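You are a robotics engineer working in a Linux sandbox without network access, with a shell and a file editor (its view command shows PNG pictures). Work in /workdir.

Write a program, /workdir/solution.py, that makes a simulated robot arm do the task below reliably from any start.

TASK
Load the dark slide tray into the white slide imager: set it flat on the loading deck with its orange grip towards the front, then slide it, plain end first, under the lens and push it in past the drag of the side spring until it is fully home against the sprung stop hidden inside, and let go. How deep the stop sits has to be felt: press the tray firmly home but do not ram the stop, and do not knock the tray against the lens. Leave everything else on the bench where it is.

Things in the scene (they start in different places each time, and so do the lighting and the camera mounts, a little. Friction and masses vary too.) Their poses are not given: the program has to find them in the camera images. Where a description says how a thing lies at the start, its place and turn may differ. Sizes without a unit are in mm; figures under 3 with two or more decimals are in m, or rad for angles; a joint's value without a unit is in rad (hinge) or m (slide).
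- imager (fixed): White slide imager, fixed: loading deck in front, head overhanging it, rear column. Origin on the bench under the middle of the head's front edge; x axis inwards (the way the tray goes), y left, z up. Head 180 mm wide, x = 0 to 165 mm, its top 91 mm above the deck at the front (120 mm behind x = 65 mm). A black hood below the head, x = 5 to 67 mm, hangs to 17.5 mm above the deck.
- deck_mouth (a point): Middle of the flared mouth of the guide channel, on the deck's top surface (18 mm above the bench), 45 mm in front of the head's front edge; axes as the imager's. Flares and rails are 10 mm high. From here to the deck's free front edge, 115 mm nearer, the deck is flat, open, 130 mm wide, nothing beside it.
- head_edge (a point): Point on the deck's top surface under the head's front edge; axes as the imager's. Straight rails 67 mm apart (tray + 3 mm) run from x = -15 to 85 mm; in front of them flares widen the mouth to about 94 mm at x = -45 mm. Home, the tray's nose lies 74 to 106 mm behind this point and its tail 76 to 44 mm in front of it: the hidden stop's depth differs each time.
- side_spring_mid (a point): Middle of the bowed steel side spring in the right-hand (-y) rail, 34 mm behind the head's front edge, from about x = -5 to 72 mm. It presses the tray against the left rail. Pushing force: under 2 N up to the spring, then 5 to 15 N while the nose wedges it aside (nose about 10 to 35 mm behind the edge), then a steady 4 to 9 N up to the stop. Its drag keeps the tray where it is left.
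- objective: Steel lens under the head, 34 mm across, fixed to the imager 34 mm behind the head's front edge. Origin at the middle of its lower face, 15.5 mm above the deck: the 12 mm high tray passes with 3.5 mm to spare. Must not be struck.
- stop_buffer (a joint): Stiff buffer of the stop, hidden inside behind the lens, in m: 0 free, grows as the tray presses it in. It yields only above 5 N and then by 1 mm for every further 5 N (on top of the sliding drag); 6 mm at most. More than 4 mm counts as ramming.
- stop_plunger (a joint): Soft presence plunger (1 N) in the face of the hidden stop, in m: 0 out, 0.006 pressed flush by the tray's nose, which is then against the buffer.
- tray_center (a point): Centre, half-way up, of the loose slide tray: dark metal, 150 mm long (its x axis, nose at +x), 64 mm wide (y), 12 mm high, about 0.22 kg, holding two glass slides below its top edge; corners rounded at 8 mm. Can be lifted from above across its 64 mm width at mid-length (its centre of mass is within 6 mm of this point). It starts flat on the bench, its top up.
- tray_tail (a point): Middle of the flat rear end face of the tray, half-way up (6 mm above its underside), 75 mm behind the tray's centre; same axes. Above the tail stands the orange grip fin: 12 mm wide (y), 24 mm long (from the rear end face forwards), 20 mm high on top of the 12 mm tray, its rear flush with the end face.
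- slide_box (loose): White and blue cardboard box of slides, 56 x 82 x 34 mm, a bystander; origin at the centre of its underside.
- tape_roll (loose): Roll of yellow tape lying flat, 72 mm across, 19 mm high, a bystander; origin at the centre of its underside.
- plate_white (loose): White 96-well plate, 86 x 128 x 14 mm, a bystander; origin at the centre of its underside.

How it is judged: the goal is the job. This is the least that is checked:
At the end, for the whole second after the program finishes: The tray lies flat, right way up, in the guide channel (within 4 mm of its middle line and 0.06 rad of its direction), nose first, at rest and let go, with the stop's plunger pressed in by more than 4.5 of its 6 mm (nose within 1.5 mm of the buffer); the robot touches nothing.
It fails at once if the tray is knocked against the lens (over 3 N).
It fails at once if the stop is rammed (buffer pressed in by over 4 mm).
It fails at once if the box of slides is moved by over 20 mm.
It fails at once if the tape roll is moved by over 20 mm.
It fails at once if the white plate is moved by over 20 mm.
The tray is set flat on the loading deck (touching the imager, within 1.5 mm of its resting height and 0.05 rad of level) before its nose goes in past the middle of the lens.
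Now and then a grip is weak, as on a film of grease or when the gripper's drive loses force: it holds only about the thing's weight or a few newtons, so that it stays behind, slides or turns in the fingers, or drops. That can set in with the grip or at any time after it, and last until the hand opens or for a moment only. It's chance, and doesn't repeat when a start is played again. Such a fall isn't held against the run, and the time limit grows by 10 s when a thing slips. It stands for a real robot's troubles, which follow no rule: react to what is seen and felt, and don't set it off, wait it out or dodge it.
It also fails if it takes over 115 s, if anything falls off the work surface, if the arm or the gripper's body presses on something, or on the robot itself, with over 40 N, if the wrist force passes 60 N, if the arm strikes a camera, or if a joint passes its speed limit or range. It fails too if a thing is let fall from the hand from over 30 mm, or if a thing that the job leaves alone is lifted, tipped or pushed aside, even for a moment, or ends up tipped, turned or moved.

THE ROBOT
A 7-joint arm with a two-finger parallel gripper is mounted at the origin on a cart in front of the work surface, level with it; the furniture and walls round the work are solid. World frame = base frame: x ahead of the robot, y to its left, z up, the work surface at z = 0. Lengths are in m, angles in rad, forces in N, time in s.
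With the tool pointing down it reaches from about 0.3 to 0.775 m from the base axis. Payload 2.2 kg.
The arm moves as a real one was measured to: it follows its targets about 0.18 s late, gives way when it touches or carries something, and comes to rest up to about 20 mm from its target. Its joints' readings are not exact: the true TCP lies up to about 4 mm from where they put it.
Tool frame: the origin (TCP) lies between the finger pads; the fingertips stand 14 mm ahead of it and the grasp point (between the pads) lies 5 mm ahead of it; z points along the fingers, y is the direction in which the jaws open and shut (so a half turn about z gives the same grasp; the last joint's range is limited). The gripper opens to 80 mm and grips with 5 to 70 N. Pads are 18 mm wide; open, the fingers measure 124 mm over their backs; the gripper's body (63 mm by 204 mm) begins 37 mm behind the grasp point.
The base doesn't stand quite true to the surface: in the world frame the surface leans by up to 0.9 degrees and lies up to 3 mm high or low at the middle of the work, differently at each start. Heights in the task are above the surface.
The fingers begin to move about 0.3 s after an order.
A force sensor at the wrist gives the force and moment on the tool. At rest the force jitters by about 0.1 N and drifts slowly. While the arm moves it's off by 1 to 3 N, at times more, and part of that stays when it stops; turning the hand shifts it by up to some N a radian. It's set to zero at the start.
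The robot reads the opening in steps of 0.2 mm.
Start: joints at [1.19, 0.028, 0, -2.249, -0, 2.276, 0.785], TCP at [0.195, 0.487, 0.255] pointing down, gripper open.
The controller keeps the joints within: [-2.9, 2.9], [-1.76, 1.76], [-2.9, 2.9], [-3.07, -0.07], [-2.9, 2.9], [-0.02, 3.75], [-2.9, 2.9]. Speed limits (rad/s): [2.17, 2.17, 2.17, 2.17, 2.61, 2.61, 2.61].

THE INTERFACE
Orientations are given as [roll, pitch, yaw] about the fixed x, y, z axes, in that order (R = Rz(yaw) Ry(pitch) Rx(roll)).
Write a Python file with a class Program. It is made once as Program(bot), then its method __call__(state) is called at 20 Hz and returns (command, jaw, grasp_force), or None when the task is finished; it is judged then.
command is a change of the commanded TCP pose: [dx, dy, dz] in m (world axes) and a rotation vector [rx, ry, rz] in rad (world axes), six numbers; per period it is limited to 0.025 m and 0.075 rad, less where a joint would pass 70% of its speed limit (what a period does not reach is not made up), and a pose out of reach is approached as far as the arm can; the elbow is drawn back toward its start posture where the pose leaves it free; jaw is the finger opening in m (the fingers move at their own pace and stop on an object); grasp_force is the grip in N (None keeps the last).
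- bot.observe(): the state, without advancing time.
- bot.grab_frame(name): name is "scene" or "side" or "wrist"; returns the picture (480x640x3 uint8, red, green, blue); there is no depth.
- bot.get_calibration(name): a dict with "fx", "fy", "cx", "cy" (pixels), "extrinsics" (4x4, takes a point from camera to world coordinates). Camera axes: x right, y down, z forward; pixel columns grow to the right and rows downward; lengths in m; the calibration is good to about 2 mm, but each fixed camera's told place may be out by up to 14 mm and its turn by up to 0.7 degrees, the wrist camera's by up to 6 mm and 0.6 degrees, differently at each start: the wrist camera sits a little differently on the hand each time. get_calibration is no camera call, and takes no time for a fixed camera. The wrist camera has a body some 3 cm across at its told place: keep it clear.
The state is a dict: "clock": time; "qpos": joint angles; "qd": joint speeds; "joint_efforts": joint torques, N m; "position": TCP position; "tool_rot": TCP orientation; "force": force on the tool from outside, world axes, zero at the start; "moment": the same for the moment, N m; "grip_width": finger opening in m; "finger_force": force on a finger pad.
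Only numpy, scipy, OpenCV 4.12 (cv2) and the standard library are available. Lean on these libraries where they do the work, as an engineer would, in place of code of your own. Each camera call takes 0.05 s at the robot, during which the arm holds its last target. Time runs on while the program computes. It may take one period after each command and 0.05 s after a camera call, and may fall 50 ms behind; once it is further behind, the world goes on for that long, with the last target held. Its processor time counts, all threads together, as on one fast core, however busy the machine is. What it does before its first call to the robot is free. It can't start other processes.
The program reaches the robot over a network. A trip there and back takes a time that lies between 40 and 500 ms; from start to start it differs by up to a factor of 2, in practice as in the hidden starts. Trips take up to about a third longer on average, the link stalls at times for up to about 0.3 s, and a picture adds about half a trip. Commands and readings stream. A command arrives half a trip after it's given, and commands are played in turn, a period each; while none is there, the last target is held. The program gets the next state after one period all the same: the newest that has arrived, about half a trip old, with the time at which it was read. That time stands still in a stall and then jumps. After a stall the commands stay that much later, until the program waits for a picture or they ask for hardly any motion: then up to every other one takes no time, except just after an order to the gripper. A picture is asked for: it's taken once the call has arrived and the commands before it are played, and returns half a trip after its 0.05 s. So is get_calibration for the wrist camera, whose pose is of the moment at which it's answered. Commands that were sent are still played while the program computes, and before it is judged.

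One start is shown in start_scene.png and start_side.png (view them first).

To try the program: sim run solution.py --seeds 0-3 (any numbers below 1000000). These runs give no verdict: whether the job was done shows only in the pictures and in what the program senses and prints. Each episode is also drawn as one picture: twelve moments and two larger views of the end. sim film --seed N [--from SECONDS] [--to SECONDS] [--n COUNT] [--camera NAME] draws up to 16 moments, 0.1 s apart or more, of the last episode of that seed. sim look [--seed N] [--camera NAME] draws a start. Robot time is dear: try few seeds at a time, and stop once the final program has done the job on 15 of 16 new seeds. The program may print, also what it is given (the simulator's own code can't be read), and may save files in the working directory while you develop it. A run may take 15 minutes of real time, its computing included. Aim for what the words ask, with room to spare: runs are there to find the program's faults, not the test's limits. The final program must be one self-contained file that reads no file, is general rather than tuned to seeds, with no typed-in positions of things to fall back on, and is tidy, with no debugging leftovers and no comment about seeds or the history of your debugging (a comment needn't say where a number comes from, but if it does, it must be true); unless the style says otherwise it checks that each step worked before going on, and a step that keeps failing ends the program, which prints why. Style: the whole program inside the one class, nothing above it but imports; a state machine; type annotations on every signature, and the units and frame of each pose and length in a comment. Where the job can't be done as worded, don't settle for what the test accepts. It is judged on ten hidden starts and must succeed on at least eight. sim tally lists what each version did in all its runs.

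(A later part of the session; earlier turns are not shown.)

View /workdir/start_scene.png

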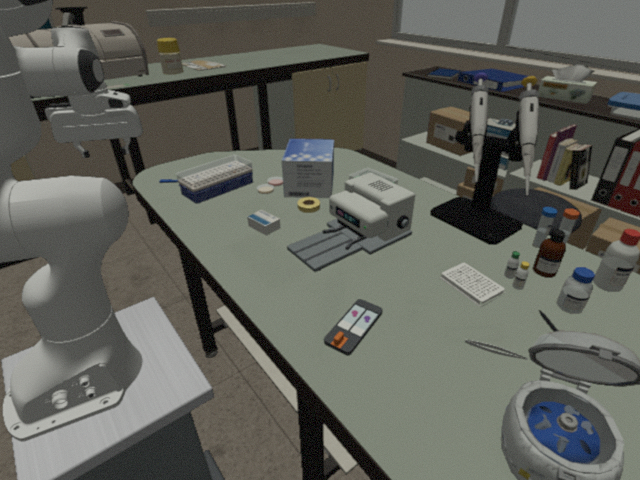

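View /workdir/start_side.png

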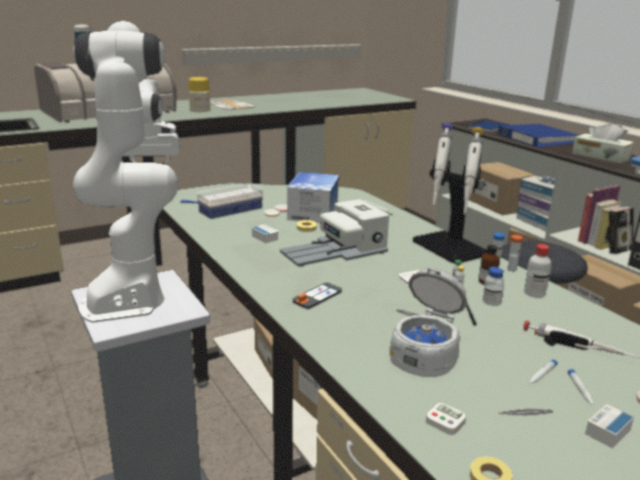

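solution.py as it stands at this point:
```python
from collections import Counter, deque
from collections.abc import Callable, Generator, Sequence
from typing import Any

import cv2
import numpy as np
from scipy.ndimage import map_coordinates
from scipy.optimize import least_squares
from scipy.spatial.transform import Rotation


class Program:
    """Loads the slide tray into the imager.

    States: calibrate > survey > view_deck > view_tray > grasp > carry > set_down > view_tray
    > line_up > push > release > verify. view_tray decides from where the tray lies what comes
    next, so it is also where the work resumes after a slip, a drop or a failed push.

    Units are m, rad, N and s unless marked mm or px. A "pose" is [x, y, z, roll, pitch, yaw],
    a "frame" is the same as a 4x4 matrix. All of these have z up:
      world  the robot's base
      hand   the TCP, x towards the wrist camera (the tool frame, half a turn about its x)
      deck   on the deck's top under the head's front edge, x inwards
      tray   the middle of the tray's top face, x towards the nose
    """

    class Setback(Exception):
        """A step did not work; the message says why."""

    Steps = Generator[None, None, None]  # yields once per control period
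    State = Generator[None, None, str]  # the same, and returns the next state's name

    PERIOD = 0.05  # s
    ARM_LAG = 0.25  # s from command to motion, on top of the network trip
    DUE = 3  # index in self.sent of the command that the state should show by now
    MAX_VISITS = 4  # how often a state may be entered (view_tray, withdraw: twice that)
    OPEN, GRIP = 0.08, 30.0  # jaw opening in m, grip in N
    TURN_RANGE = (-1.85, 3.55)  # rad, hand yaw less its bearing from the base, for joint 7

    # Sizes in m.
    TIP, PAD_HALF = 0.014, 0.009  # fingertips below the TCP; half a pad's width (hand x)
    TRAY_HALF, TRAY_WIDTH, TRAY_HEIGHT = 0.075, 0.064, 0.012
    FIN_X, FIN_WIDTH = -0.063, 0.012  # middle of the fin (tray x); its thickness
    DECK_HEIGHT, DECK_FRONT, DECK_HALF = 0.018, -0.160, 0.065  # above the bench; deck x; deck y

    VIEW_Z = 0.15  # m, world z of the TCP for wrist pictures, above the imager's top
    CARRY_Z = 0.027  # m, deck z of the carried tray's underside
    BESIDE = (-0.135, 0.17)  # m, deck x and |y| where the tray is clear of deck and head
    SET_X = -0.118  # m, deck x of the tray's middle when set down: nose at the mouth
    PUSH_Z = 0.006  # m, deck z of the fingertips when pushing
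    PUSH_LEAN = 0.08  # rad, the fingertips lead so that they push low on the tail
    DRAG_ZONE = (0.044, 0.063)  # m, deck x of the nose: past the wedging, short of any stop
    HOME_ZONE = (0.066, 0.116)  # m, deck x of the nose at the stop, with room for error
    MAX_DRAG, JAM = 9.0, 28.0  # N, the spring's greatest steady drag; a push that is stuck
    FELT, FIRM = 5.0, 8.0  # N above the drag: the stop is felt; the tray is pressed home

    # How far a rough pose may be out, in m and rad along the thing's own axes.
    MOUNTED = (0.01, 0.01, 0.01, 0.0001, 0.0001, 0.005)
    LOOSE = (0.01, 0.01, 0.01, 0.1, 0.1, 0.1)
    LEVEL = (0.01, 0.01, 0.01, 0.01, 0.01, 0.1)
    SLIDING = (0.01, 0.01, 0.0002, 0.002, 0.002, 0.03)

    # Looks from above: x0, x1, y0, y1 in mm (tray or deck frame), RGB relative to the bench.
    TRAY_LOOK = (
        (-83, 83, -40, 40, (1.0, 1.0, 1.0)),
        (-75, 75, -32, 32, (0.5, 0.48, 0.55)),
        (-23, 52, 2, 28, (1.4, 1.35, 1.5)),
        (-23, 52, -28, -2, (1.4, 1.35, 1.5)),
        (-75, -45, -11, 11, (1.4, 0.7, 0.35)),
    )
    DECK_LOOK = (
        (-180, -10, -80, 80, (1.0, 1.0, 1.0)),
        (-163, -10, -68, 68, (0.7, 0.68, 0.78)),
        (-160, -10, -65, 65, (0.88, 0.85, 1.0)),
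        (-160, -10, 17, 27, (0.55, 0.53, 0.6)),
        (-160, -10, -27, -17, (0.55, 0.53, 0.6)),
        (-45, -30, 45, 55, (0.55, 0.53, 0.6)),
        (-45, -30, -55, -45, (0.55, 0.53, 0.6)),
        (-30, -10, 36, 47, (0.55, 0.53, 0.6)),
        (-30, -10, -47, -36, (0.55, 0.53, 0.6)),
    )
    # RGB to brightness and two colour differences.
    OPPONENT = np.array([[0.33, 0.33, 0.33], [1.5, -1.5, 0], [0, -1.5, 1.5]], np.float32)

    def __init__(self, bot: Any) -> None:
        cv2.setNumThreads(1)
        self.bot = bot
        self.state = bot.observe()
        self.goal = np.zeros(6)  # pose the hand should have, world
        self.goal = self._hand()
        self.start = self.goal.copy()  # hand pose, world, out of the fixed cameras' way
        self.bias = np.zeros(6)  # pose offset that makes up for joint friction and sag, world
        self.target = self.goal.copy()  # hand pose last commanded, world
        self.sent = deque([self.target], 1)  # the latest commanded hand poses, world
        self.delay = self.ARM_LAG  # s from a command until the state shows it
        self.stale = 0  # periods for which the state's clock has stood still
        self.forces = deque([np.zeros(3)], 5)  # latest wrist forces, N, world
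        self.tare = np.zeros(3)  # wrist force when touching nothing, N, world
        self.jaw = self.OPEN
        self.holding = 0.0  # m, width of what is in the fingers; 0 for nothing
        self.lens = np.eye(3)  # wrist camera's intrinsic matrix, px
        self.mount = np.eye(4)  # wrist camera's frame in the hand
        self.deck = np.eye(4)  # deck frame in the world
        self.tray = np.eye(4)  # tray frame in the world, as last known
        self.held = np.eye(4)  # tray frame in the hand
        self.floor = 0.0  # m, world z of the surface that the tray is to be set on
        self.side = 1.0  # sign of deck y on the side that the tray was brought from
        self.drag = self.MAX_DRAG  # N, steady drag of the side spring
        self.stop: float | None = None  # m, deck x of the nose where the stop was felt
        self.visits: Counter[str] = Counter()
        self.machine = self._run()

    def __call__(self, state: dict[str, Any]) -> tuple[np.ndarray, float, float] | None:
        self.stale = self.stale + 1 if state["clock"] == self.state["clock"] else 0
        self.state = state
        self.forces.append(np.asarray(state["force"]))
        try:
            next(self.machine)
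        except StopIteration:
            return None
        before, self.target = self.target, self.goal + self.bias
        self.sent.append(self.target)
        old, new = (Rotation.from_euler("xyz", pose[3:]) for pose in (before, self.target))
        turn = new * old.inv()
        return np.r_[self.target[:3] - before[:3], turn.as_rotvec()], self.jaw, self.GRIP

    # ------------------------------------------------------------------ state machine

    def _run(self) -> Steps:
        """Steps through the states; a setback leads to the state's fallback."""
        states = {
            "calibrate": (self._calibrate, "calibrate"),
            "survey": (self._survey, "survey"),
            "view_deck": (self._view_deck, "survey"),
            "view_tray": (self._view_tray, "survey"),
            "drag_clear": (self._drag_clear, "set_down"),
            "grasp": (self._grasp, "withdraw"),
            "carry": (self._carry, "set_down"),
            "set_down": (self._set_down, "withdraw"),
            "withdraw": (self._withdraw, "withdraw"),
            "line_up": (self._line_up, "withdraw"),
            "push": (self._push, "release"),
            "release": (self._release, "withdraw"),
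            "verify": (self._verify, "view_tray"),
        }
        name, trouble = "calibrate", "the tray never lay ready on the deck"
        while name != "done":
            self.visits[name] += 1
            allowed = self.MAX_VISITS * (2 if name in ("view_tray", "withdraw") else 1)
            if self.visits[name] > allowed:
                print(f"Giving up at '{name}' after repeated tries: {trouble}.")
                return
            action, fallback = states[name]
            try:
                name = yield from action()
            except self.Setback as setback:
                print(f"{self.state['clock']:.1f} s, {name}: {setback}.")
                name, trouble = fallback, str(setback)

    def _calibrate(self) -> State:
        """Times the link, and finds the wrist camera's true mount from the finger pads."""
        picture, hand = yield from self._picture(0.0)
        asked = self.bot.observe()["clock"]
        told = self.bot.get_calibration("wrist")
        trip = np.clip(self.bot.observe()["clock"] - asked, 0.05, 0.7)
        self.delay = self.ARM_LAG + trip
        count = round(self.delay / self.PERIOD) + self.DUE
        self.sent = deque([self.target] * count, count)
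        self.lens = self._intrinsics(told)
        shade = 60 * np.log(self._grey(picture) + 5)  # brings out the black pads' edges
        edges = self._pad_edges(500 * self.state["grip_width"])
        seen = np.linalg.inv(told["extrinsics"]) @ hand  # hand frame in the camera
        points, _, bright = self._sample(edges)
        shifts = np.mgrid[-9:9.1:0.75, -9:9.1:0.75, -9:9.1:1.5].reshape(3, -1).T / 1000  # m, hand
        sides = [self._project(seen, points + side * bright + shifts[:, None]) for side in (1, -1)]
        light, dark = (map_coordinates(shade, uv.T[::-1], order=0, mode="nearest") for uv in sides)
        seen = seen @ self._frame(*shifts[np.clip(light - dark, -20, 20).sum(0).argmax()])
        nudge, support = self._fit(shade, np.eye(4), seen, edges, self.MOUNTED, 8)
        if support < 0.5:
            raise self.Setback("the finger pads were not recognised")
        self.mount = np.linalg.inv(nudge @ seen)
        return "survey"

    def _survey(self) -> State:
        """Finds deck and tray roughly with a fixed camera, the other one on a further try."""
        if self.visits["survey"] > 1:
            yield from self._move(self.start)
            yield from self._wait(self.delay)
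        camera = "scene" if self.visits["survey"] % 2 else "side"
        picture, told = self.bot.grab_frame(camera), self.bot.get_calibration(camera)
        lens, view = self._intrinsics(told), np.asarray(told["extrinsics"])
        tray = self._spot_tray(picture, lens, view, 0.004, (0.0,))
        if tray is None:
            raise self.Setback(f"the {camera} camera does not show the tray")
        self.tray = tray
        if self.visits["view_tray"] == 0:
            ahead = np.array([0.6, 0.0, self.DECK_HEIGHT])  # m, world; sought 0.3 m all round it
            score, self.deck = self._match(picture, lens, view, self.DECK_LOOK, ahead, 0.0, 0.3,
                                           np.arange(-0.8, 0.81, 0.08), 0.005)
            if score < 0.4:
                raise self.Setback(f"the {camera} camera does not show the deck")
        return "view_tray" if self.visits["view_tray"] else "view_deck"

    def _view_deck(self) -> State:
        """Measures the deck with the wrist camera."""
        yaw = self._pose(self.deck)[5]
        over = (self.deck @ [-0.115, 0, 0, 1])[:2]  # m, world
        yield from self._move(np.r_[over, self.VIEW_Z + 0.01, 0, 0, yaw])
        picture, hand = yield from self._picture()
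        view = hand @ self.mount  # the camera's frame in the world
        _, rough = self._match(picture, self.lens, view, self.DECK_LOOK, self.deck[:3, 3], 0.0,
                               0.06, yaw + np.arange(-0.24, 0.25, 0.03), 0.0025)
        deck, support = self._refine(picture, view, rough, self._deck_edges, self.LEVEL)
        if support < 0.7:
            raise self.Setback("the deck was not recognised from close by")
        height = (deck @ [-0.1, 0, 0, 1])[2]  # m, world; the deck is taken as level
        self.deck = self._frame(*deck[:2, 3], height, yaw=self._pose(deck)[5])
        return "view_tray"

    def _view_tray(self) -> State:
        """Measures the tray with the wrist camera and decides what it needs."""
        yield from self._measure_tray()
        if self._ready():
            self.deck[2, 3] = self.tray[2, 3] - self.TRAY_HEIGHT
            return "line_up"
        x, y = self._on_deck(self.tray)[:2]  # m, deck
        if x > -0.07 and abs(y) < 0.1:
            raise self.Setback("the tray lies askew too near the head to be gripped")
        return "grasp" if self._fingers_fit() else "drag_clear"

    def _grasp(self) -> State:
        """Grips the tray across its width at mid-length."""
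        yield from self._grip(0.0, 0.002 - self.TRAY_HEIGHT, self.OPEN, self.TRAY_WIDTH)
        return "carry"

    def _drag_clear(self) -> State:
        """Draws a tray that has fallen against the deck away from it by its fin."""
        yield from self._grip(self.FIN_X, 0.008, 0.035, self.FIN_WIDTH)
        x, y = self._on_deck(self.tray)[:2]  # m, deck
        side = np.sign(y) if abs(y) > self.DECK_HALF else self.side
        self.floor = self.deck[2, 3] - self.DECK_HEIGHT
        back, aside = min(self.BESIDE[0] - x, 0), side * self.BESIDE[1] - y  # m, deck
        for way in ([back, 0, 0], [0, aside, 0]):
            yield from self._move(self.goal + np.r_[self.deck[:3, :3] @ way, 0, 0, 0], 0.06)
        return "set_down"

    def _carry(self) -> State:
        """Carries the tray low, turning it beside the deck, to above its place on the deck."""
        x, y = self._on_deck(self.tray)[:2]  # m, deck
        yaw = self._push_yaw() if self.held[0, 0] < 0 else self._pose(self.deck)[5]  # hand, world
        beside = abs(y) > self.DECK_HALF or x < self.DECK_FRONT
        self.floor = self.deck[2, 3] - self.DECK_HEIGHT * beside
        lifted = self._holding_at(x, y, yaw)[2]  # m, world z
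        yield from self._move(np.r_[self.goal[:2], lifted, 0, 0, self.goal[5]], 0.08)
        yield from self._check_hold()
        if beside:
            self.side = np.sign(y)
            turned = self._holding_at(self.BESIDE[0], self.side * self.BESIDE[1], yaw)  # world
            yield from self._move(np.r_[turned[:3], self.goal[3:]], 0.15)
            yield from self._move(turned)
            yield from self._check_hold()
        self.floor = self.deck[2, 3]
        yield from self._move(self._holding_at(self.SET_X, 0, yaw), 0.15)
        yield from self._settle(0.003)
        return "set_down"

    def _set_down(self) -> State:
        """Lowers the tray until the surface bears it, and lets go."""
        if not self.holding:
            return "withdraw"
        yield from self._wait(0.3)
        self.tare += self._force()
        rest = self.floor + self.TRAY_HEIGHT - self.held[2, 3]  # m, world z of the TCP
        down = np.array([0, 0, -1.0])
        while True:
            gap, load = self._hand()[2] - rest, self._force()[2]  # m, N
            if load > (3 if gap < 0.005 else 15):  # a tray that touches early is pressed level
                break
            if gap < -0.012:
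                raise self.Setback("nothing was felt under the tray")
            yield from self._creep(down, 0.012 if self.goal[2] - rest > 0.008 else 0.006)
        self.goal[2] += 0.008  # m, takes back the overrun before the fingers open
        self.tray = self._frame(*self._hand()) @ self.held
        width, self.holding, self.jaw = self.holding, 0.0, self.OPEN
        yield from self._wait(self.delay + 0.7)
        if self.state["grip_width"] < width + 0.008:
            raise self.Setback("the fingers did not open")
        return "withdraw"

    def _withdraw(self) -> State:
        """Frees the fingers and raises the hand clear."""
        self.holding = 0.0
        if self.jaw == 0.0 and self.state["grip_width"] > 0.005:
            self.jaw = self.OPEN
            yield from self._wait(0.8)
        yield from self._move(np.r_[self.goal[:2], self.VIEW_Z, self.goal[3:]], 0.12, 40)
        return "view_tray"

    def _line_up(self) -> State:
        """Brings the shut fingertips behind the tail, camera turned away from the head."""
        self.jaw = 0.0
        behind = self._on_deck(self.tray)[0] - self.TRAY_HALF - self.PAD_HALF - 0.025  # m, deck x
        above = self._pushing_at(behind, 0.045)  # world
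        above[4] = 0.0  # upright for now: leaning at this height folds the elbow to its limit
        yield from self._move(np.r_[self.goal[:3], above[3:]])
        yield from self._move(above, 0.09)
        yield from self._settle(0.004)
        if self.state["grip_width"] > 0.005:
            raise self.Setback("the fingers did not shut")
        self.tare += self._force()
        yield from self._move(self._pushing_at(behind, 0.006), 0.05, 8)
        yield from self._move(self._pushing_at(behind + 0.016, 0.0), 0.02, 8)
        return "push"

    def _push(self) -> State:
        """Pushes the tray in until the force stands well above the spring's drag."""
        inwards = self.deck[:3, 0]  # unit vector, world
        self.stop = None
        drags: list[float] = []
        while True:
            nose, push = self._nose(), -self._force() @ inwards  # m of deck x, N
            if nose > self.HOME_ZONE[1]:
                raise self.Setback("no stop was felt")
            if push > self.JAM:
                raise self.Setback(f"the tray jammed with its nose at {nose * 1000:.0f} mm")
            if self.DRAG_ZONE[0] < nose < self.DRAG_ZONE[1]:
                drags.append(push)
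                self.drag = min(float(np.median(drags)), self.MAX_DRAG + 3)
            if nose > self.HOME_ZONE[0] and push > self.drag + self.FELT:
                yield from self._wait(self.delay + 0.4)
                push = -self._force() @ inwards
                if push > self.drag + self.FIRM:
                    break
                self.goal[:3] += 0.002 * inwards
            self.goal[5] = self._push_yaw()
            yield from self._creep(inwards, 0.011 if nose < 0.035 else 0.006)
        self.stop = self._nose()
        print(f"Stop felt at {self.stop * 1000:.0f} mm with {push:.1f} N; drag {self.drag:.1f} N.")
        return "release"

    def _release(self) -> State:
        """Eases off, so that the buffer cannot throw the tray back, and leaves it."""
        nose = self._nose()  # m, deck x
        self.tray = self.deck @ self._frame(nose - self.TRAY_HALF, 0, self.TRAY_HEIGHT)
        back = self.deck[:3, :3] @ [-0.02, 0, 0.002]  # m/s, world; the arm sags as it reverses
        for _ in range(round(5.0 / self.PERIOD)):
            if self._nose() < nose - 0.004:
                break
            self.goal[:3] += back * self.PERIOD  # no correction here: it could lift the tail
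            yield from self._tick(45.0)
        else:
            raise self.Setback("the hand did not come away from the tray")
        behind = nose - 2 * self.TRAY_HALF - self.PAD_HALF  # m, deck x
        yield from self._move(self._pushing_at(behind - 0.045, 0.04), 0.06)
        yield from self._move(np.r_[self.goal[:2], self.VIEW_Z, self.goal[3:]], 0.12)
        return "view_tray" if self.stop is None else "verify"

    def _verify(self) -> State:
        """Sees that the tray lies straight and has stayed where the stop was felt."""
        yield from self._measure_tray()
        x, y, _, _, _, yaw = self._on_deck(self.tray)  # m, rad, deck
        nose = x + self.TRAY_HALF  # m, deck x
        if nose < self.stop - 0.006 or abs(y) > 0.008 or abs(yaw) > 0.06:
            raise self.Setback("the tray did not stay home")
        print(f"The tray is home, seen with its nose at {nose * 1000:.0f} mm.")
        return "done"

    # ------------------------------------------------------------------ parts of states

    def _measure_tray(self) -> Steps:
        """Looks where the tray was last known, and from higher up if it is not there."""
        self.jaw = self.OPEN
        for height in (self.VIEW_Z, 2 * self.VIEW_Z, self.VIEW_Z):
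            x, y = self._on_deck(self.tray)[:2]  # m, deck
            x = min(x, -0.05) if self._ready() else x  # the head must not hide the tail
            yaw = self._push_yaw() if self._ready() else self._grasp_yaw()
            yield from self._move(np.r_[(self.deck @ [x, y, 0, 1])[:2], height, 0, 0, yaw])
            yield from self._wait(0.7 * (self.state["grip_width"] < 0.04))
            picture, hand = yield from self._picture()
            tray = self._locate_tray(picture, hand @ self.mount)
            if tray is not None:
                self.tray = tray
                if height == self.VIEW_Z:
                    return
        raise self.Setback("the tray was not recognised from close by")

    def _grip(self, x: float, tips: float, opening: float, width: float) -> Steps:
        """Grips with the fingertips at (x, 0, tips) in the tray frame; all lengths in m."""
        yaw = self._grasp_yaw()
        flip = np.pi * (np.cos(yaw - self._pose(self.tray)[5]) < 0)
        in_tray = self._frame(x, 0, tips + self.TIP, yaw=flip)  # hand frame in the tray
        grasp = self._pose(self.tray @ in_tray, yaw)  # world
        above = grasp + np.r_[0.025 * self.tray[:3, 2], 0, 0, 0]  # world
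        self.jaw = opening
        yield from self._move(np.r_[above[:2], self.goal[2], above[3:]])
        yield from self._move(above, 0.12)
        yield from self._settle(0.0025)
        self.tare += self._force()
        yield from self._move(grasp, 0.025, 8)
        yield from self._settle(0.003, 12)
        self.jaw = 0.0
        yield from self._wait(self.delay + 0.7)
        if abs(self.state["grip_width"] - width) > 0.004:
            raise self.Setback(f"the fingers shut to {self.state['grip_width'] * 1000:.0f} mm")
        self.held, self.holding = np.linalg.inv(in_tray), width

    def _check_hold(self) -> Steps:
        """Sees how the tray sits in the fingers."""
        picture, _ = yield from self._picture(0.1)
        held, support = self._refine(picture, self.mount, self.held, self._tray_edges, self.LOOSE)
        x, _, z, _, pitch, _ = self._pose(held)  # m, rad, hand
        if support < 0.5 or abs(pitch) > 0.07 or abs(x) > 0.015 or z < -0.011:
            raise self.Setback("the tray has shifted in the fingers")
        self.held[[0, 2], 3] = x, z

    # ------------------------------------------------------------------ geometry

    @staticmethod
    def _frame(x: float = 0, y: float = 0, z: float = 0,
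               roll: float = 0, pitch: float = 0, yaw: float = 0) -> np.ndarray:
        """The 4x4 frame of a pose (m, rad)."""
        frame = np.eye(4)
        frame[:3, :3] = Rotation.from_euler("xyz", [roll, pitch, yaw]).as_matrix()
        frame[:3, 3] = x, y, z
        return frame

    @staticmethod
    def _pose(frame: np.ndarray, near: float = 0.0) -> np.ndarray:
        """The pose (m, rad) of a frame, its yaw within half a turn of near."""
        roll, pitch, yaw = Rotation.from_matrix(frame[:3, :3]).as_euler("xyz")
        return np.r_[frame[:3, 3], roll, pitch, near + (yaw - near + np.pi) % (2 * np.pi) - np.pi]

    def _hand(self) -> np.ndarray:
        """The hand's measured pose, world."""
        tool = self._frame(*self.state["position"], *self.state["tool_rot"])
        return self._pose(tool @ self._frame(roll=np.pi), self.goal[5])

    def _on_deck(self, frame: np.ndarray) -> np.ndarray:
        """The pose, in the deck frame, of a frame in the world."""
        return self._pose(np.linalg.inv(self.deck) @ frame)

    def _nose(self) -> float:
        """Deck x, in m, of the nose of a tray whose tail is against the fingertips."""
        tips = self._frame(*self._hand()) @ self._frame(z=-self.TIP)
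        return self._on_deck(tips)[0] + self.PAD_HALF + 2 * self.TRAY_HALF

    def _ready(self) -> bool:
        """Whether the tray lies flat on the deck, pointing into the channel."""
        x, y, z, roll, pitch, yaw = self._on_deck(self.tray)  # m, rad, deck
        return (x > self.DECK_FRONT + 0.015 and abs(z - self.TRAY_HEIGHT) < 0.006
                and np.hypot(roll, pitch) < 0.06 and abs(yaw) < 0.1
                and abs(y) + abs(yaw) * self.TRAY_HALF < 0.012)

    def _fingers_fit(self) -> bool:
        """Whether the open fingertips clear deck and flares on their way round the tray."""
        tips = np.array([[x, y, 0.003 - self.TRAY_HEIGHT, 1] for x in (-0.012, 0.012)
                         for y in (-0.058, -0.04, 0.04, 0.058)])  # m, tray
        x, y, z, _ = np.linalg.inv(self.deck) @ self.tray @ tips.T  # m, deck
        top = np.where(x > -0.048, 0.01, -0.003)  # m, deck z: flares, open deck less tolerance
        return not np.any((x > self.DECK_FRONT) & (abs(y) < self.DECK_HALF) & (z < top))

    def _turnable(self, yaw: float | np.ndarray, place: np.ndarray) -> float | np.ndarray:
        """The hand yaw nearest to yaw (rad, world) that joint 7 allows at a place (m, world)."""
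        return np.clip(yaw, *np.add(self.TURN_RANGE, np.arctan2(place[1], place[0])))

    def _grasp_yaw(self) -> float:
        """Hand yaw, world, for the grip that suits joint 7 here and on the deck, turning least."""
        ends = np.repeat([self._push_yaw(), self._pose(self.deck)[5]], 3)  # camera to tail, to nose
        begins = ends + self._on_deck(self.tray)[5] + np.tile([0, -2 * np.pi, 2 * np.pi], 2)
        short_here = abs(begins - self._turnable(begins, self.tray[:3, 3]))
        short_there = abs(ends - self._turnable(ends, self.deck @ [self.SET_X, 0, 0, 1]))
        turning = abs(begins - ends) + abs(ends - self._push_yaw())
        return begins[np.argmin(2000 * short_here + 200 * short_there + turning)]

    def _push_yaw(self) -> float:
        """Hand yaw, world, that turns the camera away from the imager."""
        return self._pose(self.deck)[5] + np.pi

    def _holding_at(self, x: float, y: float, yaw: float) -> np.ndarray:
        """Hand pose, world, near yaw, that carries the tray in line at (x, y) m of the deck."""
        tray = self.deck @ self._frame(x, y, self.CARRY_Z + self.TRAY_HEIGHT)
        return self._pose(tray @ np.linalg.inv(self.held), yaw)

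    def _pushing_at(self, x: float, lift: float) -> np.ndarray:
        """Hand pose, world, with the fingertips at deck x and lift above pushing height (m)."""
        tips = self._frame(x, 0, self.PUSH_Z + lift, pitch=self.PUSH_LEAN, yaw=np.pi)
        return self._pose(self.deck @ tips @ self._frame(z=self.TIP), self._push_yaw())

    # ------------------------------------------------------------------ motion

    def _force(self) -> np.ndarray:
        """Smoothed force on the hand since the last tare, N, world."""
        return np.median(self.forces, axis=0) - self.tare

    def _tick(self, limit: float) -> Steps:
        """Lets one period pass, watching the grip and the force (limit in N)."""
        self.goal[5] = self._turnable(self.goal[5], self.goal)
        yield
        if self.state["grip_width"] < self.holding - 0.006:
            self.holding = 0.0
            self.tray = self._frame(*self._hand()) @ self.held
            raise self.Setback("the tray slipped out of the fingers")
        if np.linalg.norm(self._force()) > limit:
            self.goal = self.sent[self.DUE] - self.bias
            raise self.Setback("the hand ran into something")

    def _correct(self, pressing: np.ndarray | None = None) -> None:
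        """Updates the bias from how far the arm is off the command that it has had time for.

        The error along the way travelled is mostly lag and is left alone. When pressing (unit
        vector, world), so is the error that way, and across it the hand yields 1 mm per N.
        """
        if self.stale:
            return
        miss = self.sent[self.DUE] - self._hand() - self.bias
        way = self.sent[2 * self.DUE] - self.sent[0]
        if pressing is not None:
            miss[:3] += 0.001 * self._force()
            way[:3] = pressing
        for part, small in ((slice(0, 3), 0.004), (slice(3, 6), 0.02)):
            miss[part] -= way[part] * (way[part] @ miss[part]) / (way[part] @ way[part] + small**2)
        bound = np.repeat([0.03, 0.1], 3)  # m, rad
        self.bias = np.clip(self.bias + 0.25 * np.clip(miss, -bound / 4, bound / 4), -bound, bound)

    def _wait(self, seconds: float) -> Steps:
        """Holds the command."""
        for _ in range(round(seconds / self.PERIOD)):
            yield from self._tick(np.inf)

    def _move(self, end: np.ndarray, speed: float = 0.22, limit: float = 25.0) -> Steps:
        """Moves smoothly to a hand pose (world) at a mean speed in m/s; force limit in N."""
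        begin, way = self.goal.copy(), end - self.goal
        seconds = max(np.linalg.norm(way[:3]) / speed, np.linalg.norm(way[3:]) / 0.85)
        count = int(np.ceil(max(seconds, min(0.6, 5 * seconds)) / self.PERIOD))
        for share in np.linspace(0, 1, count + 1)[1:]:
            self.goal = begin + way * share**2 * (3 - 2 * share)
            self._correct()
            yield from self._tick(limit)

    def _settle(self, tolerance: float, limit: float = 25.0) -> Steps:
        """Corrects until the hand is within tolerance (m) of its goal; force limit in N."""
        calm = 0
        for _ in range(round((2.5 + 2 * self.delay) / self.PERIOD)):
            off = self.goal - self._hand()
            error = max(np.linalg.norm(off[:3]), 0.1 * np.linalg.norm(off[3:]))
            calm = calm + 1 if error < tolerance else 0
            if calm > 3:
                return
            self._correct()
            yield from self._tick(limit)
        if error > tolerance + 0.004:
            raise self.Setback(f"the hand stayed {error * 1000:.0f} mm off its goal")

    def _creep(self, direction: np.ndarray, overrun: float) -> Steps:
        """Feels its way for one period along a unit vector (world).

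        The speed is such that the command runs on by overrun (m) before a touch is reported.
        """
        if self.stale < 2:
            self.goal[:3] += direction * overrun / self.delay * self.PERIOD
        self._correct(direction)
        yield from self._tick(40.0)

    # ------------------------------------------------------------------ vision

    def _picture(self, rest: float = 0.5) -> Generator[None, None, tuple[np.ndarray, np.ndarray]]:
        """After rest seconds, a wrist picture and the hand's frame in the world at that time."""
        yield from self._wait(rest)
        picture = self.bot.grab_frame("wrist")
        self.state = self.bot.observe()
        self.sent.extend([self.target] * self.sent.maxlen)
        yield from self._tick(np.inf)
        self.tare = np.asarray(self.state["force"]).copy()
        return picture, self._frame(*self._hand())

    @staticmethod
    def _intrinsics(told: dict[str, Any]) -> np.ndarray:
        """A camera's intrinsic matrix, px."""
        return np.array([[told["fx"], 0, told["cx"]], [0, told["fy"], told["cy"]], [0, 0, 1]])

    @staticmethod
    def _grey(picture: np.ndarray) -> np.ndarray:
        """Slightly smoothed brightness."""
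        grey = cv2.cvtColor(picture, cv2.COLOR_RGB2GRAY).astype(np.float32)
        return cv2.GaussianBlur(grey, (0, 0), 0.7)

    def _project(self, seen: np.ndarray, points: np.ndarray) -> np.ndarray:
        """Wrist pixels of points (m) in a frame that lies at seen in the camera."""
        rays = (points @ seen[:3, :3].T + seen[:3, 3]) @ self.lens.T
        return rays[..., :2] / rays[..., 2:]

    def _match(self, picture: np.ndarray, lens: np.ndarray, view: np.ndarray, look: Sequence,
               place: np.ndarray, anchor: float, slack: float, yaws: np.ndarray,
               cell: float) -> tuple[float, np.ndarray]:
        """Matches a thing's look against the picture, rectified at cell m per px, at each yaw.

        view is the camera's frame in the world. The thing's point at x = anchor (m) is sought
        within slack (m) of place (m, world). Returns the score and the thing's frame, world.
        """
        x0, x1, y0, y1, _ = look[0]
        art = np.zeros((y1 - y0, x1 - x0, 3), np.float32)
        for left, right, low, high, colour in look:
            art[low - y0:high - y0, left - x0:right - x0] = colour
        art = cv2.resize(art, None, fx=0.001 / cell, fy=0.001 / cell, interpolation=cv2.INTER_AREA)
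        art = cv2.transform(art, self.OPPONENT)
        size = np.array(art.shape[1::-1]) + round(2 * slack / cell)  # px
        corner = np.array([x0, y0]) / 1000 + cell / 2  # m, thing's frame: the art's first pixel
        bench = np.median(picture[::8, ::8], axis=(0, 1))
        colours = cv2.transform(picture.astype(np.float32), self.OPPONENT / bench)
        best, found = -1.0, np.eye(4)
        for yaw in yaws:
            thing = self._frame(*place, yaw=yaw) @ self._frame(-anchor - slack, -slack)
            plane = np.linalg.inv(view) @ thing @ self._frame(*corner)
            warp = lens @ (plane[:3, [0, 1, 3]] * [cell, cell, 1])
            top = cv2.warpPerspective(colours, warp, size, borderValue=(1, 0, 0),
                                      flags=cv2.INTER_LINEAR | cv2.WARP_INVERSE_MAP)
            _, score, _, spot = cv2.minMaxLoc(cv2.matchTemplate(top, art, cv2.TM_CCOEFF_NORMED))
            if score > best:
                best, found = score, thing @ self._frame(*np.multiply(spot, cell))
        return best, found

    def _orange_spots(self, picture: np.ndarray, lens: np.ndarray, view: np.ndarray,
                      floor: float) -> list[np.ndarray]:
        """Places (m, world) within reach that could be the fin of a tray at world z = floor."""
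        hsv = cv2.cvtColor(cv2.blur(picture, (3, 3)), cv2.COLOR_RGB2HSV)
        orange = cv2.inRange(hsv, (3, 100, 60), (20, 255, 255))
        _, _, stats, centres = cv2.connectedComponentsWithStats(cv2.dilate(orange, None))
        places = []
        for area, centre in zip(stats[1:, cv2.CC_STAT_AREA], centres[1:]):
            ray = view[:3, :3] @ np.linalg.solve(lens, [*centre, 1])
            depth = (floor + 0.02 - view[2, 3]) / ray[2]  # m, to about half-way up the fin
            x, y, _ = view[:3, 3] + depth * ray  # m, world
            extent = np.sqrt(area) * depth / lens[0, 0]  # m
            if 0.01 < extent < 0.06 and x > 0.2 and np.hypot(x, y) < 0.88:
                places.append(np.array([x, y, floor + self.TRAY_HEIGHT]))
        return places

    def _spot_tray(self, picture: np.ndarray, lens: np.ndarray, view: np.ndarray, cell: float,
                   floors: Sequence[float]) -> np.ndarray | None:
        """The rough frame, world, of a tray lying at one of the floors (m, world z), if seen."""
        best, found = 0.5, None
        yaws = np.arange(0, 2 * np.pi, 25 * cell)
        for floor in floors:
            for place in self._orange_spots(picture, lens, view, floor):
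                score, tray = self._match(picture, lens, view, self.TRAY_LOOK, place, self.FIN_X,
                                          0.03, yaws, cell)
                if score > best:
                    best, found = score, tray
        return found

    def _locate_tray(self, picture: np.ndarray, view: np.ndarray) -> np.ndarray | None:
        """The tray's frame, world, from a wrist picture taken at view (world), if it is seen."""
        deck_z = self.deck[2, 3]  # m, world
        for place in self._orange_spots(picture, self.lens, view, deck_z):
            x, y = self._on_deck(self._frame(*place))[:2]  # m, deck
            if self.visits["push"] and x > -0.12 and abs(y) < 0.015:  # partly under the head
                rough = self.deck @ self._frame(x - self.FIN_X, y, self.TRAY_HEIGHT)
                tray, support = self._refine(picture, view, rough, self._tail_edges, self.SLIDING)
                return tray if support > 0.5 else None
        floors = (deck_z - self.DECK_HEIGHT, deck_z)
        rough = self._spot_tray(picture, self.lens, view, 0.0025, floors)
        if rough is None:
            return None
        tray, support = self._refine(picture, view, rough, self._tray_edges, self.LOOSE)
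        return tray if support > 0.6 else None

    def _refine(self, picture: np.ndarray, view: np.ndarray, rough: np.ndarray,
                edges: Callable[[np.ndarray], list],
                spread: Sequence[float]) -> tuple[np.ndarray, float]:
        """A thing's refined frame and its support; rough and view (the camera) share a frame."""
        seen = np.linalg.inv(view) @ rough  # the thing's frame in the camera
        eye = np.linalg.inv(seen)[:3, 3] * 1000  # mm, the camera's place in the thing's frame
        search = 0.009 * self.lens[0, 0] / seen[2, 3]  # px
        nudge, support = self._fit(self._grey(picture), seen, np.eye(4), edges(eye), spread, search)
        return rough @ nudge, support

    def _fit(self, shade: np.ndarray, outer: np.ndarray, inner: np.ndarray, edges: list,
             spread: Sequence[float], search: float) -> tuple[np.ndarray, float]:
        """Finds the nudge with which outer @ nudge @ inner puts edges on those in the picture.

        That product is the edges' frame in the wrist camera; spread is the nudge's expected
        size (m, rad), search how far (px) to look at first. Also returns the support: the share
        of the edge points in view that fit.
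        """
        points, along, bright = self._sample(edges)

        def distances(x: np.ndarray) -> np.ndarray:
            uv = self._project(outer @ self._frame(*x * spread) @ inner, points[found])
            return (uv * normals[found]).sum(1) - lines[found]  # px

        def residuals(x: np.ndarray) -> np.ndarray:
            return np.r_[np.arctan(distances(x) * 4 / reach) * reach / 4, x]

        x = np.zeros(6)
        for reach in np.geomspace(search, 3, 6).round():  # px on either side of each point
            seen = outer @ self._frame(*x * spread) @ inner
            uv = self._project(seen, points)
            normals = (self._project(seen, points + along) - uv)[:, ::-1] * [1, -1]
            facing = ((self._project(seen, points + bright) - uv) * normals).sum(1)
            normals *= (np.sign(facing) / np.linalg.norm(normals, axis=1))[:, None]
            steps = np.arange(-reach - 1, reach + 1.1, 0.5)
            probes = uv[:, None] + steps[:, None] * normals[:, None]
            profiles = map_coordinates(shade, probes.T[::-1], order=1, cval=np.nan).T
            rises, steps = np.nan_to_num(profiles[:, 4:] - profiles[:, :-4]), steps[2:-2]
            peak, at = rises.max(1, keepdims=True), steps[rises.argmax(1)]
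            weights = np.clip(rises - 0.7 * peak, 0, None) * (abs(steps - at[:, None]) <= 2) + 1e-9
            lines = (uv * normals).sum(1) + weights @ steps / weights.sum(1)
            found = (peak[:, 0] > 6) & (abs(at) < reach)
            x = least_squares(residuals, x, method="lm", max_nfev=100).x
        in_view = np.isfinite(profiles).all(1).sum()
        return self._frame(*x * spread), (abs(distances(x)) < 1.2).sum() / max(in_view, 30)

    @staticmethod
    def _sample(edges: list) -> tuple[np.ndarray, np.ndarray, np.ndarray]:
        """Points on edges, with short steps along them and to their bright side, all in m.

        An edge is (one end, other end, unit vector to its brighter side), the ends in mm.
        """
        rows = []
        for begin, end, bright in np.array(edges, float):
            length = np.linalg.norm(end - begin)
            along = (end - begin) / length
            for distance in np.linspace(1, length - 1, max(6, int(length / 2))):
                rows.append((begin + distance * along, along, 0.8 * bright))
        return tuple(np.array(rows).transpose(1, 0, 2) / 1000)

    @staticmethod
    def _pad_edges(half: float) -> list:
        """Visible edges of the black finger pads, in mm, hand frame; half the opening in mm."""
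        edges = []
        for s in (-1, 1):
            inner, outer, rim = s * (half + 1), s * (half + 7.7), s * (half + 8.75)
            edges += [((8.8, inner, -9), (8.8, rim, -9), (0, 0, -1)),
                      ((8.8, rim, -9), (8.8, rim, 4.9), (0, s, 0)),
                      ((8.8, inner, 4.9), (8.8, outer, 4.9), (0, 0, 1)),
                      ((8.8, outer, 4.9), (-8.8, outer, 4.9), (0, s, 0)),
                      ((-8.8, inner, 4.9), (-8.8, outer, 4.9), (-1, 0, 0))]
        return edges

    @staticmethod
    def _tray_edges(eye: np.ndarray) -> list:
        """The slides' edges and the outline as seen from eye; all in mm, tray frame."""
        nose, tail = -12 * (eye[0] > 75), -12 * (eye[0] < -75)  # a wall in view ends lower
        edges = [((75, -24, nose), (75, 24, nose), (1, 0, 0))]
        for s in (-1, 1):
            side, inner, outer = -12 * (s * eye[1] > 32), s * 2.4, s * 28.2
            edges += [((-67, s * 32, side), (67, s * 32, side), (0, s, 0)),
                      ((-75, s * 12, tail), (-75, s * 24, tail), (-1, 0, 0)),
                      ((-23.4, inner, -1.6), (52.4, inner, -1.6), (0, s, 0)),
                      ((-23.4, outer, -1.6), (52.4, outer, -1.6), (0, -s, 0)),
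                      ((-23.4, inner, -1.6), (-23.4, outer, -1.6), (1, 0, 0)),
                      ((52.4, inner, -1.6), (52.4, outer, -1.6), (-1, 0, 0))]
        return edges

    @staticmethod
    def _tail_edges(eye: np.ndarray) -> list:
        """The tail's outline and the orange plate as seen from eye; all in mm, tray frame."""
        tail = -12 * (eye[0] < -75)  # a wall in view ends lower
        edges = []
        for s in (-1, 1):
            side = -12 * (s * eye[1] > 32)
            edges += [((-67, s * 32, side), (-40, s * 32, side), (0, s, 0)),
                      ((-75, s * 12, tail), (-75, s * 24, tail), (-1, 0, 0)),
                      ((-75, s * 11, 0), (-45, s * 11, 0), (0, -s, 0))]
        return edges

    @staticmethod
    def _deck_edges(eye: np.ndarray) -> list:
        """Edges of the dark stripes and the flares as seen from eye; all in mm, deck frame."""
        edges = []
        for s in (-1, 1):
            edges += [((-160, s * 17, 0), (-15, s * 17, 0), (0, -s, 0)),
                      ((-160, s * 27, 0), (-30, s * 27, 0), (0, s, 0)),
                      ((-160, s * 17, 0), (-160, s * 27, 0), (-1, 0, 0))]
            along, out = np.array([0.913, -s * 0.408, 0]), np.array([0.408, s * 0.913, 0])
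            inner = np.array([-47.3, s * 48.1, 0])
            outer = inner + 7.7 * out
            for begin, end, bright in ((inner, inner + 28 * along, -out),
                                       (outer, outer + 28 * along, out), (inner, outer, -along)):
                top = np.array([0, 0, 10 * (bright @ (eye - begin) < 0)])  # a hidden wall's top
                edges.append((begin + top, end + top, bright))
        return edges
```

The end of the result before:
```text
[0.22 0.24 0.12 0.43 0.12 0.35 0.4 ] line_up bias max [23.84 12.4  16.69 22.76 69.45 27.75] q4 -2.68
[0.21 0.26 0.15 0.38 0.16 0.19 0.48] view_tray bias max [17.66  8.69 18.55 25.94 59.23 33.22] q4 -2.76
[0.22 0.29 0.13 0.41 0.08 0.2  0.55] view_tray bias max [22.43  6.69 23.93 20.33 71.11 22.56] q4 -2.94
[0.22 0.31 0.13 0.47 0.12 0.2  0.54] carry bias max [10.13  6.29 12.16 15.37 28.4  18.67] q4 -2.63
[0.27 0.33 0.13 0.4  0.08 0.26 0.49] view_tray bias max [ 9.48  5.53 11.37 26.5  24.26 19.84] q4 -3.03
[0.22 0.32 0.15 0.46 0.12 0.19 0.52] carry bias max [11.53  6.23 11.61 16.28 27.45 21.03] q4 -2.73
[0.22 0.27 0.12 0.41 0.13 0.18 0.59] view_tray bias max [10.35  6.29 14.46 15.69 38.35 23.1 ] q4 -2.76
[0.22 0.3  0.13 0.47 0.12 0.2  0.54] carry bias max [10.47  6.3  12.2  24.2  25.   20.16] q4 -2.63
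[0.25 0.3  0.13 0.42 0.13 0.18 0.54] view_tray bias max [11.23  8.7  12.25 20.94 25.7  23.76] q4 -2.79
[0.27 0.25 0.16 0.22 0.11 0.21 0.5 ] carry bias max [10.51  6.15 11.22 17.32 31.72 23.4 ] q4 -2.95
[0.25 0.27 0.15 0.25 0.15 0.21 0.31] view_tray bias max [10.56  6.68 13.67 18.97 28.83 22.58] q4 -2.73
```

```bash
cd /workdir; python - <<'E'
exec(open('ed.py').read())
rep("np.linalg.norm(way[3:]) / 0.85)","np.linalg.norm(way[3:]) / self.TURN_RATE)")
rep("    TURN_RANGE =","    TURN_RATE = 0.72  # rad/s, mean rate at which the hand is turned\n    TURN_RANGE =")
open('solution.py','w').write(s)
E
sed -n '425,600p' solution.py; sim run solution.py --seeds 200-203
```

```text
        frame[:3, 3] = x, y, z
        return frame

    @staticmethod
    def _pose(frame: np.ndarray, near: float = 0.0) -> np.ndarray:
        """The pose (m, rad) of a frame, its yaw within half a turn of near."""
        roll, pitch, yaw = Rotation.from_matrix(frame[:3, :3]).as_euler("xyz")
        return np.r_[frame[:3, 3], roll, pitch, near + (yaw - near + np.pi) % (2 * np.pi) - np.pi]

    def _hand(self) -> np.ndarray:
        """The hand's measured pose, world."""
        tool = self._frame(*self.state["position"], *self.state["tool_rot"])
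        return self._pose(tool @ self._frame(roll=np.pi), self.goal[5])

    def _on_deck(self, frame: np.ndarray) -> np.ndarray:
        """The pose, in the deck frame, of a frame in the world."""
        return self._pose(np.linalg.inv(self.deck) @ frame)

    def _nose(self) -> float:
        """Deck x, in m, of the nose of a tray whose tail is against the fingertips."""
        tips = self._frame(*self._hand()) @ self._frame(z=-self.TIP)
        return self._on_deck(tips)[0] + self.PAD_HALF + 2 * self.TRAY_HALF

    def _ready(self) -> bool:
        """Whether the tray lies flat on the deck, pointing into the channel."""
        x, y, z, roll, pitch, yaw = self._on_deck(self.tray)  # m, rad, deck
        return (x > self.DECK_FRONT + 0.015 and abs(z - self.TRAY_HEIGHT) < 0.006
                and np.hypot(roll, pitch) < 0.06 and abs(yaw) < 0.1
                and abs(y) + abs(yaw) * self.TRAY_HALF < 0.012)

    def _fingers_fit(self) -> bool:
        """Whether the open fingertips clear deck and flares on their way round the tray."""
        tips = np.array([[x, y, 0.003 - self.TRAY_HEIGHT, 1] for x in (-0.012, 0.012)
                         for y in (-0.058, -0.04, 0.04, 0.058)])  # m, tray
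        x, y, z, _ = np.linalg.inv(self.deck) @ self.tray @ tips.T  # m, deck
        top = np.where(x > -0.048, 0.01, -0.003)  # m, deck z: flares, open deck less tolerance
        return not np.any((x > self.DECK_FRONT) & (abs(y) < self.DECK_HALF) & (z < top))

    def _turnable(self, yaw: float | np.ndarray, place: np.ndarray) -> float | np.ndarray:
        """The hand yaw nearest to yaw (rad, world) that joint 7 allows at a place (m, world)."""
        return np.clip(yaw, *np.add(self.TURN_RANGE, np.arctan2(place[1], place[0])))

    def _grasp_yaw(self) -> float:
        """Hand yaw, world, for the grip that suits joint 7 here and on the deck, turning least."""
        ends = np.repeat([self._push_yaw(), self._pose(self.deck)[5]], 3)  # camera to tail, to nose
        begins = ends + self._on_deck(self.tray)[5] + np.tile([0, -2 * np.pi, 2 * np.pi], 2)
        short_here = abs(begins - self._turnable(begins, self.tray[:3, 3]))
        short_there = abs(ends - self._turnable(ends, self.deck @ [self.SET_X, 0, 0, 1]))
        turning = abs(begins - ends) + abs(ends - self._push_yaw())
        return begins[np.argmin(2000 * short_here + 200 * short_there + turning)]

    def _push_yaw(self) -> float:
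        """Hand yaw, world, that turns the camera away from the imager."""
        return self._pose(self.deck)[5] + np.pi

    def _holding_at(self, x: float, y: float, yaw: float) -> np.ndarray:
        """Hand pose, world, near yaw, that carries the tray in line at (x, y) m of the deck."""
        tray = self.deck @ self._frame(x, y, self.CARRY_Z + self.TRAY_HEIGHT)
        return self._pose(tray @ np.linalg.inv(self.held), yaw)

    def _pushing_at(self, x: float, lift: float) -> np.ndarray:
        """Hand pose, world, with the fingertips at deck x and lift above pushing height (m)."""
        tips = self._frame(x, 0, self.PUSH_Z + lift, pitch=self.PUSH_LEAN, yaw=np.pi)
        return self._pose(self.deck @ tips @ self._frame(z=self.TIP), self._push_yaw())

    # ------------------------------------------------------------------ motion

    def _force(self) -> np.ndarray:
        """Smoothed force on the hand since the last tare, N, world."""
        return np.median(self.forces, axis=0) - self.tare

    def _tick(self, limit: float) -> Steps:
        """Lets one period pass, watching the grip and the force (limit in N)."""
        self.goal[5] = self._turnable(self.goal[5], self.goal)
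        yield
        if self.state["grip_width"] < self.holding - 0.006:
            self.holding = 0.0
            self.tray = self._frame(*self._hand()) @ self.held
            raise self.Setback("the tray slipped out of the fingers")
        if np.linalg.norm(self._force()) > limit:
            self.goal = self.sent[self.DUE] - self.bias
            raise self.Setback("the hand ran into something")

    def _correct(self, pressing: np.ndarray | None = None) -> None:
        """Updates the bias from how far the arm is off the command that it has had time for.

        The error along the way travelled is mostly lag and is left alone. When pressing (unit
        vector, world), so is the error that way, and across it the hand yields 1 mm per N.
        """
        if self.stale:
            return
        miss = self.sent[self.DUE] - self._hand() - self.bias
        way = self.sent[2 * self.DUE] - self.sent[0]
        if pressing is not None:
            miss[:3] += 0.001 * self._force()
            way[:3] = pressing
        for part, small in ((slice(0, 3), 0.004), (slice(3, 6), 0.02)):
            miss[part] -= way[part] * (way[part] @ miss[part]) / (way[part] @ way[part] + small**2)
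        bound = np.repeat([0.03, 0.1], 3)  # m, rad
        self.bias = np.clip(self.bias + 0.25 * np.clip(miss, -bound / 4, bound / 4), -bound, bound)

    def _wait(self, seconds: float) -> Steps:
        """Holds the command."""
        for _ in range(round(seconds / self.PERIOD)):
            yield from self._tick(np.inf)

    def _move(self, end: np.ndarray, speed: float = 0.22, limit: float = 25.0) -> Steps:
        """Moves smoothly to a hand pose (world) at a mean speed in m/s; force limit in N."""
        begin, way = self.goal.copy(), end - self.goal
        seconds = max(np.linalg.norm(way[:3]) / speed, np.linalg.norm(way[3:]) / self.TURN_RATE)
        count = int(np.ceil(max(seconds, min(0.6, 5 * seconds)) / self.PERIOD))
        for share in np.linspace(0, 1, count + 1)[1:]:
            self.goal = begin + way * share**2 * (3 - 2 * share)
            self._correct()
            yield from self._tick(limit)

    def _settle(self, tolerance: float, limit: float = 25.0) -> Steps:
        """Corrects until the hand is within tolerance (m) of its goal; force limit in N."""
        calm = 0
        for _ in range(round((2.5 + 2 * self.delay) / self.PERIOD)):
            off = self.goal - self._hand()
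            error = max(np.linalg.norm(off[:3]), 0.1 * np.linalg.norm(off[3:]))
            calm = calm + 1 if error < tolerance else 0
            if calm > 3:
                return
            self._correct()
            yield from self._tick(limit)
        if error > tolerance + 0.004:
            raise self.Setback(f"the hand stayed {error * 1000:.0f} mm off its goal")

    def _creep(self, direction: np.ndarray, overrun: float) -> Steps:
        """Feels its way for one period along a unit vector (world).

        The speed is such that the command runs on by overrun (m) before a touch is reported.
        """
        if self.stale < 2:
            self.goal[:3] += direction * overrun / self.delay * self.PERIOD
        self._correct(direction)
        yield from self._tick(40.0)

    # ------------------------------------------------------------------ vision

    def _picture(self, rest: float = 0.5) -> Generator[None, None, tuple[np.ndarray, np.ndarray]]:
        """After rest seconds, a wrist picture and the hand's frame in the world at that time."""
        yield from self._wait(rest)
        picture = self.bot.grab_frame("wrist")
        self.state = self.bot.observe()
        self.sent.extend([self.target] * self.sent.maxlen)
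        yield from self._tick(np.inf)
        self.tare = np.asarray(self.state["force"]).copy()
        return picture, self._frame(*self._hand())

    @staticmethod
    def _intrinsics(told: dict[str, Any]) -> np.ndarray:
        """A camera's intrinsic matrix, px."""
        return np.array([[told["fx"], 0, told["cx"]], [0, told["fy"], told["cy"]], [0, 0, 1]])

    @staticmethod
    def _grey(picture: np.ndarray) -> np.ndarray:
        """Slightly smoothed brightness."""
        grey = cv2.cvtColor(picture, cv2.COLOR_RGB2GRAY).astype(np.float32)
        return cv2.GaussianBlur(grey, (0, 0), 0.7)

    def _project(self, seen: np.ndarray, points: np.ndarray) -> np.ndarray:
        """Wrist pixels of points (m) in a frame that lies at seen in the camera."""
        rays = (points @ seen[:3, :3].T + seen[:3, 3]) @ self.lens.T
        return rays[..., :2] / rays[..., 2:]

    def _match(self, picture: np.ndarray, lens: np.ndarray, view: np.ndarray, look: Sequence,
               place: np.ndarray, anchor: float, slack: float, yaws: np.ndarray,
               cell: float) -> tuple[float, np.ndarray]:
        """Matches a thing's look against the picture, rectified at cell m per px, at each yaw.

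        view is the camera's frame in the world. The thing's point at x = anchor (m) is sought
        within slack (m) of place (m, world). Returns the score and the thing's frame, world.
        """
seed 200: ran (62.15 s, 3.77 s of it while the program computed)
  peaks (forces smoothed over 0.04 s; joint_speed as a share of its limit): {'wrist_N': 10.89, 'joint_speed': 0.36}
  printed:
    16.4 s, carry: the tray slipped out of the fingers.
    Stop felt at 93 mm with 10.2 N; drag 2.2 N.
    The tray is home, seen with its nose at 94 mm.
seed 201: ran (53.1 s, 2.08 s of it while the program computed)
  peaks (forces smoothed over 0.04 s; joint_speed as a share of its limit): {'wrist_N': 11.05, 'joint_speed': 0.49}
  printed:
    Stop felt at 98 mm with 10.5 N; drag 1.8 N.
    The tray is home, seen with its nose at 97 mm.
seed 202: ran (53.88 s, 1.93 s of it while the program computed)
  peaks (forces smoothed over 0.04 s; joint_speed as a share of its limit): {'wrist_N': 12.17, 'joint_speed': 0.37}
  printed:
    Stop felt at 85 mm with 11.5 N; drag 3.0 N.
    The tray is home, seen with its nose at 84 mm.
seed 203: ran (51.91 s, 1.88 s of it while the program computed)
  peaks (forces smoothed over 0.04 s; joint_speed as a share of its limit): {'wrist_N': 11.79, 'joint_speed': 0.46}
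  printed:
    Stop felt at 84 mm with 10.9 N; drag 2.4 N.
    The tray is home, seen with its nose at 84 mm.
seed 200 drawn, picture: /workdir/pics/film_23_200.png
seed 201 drawn, picture: /workdir/pics/film_23_201.png
seed 202 drawn, picture: /workdir/pics/film_23_202.png
seed 203 drawn, picture: /workdir/pics/film_23_203.png
4 run
```

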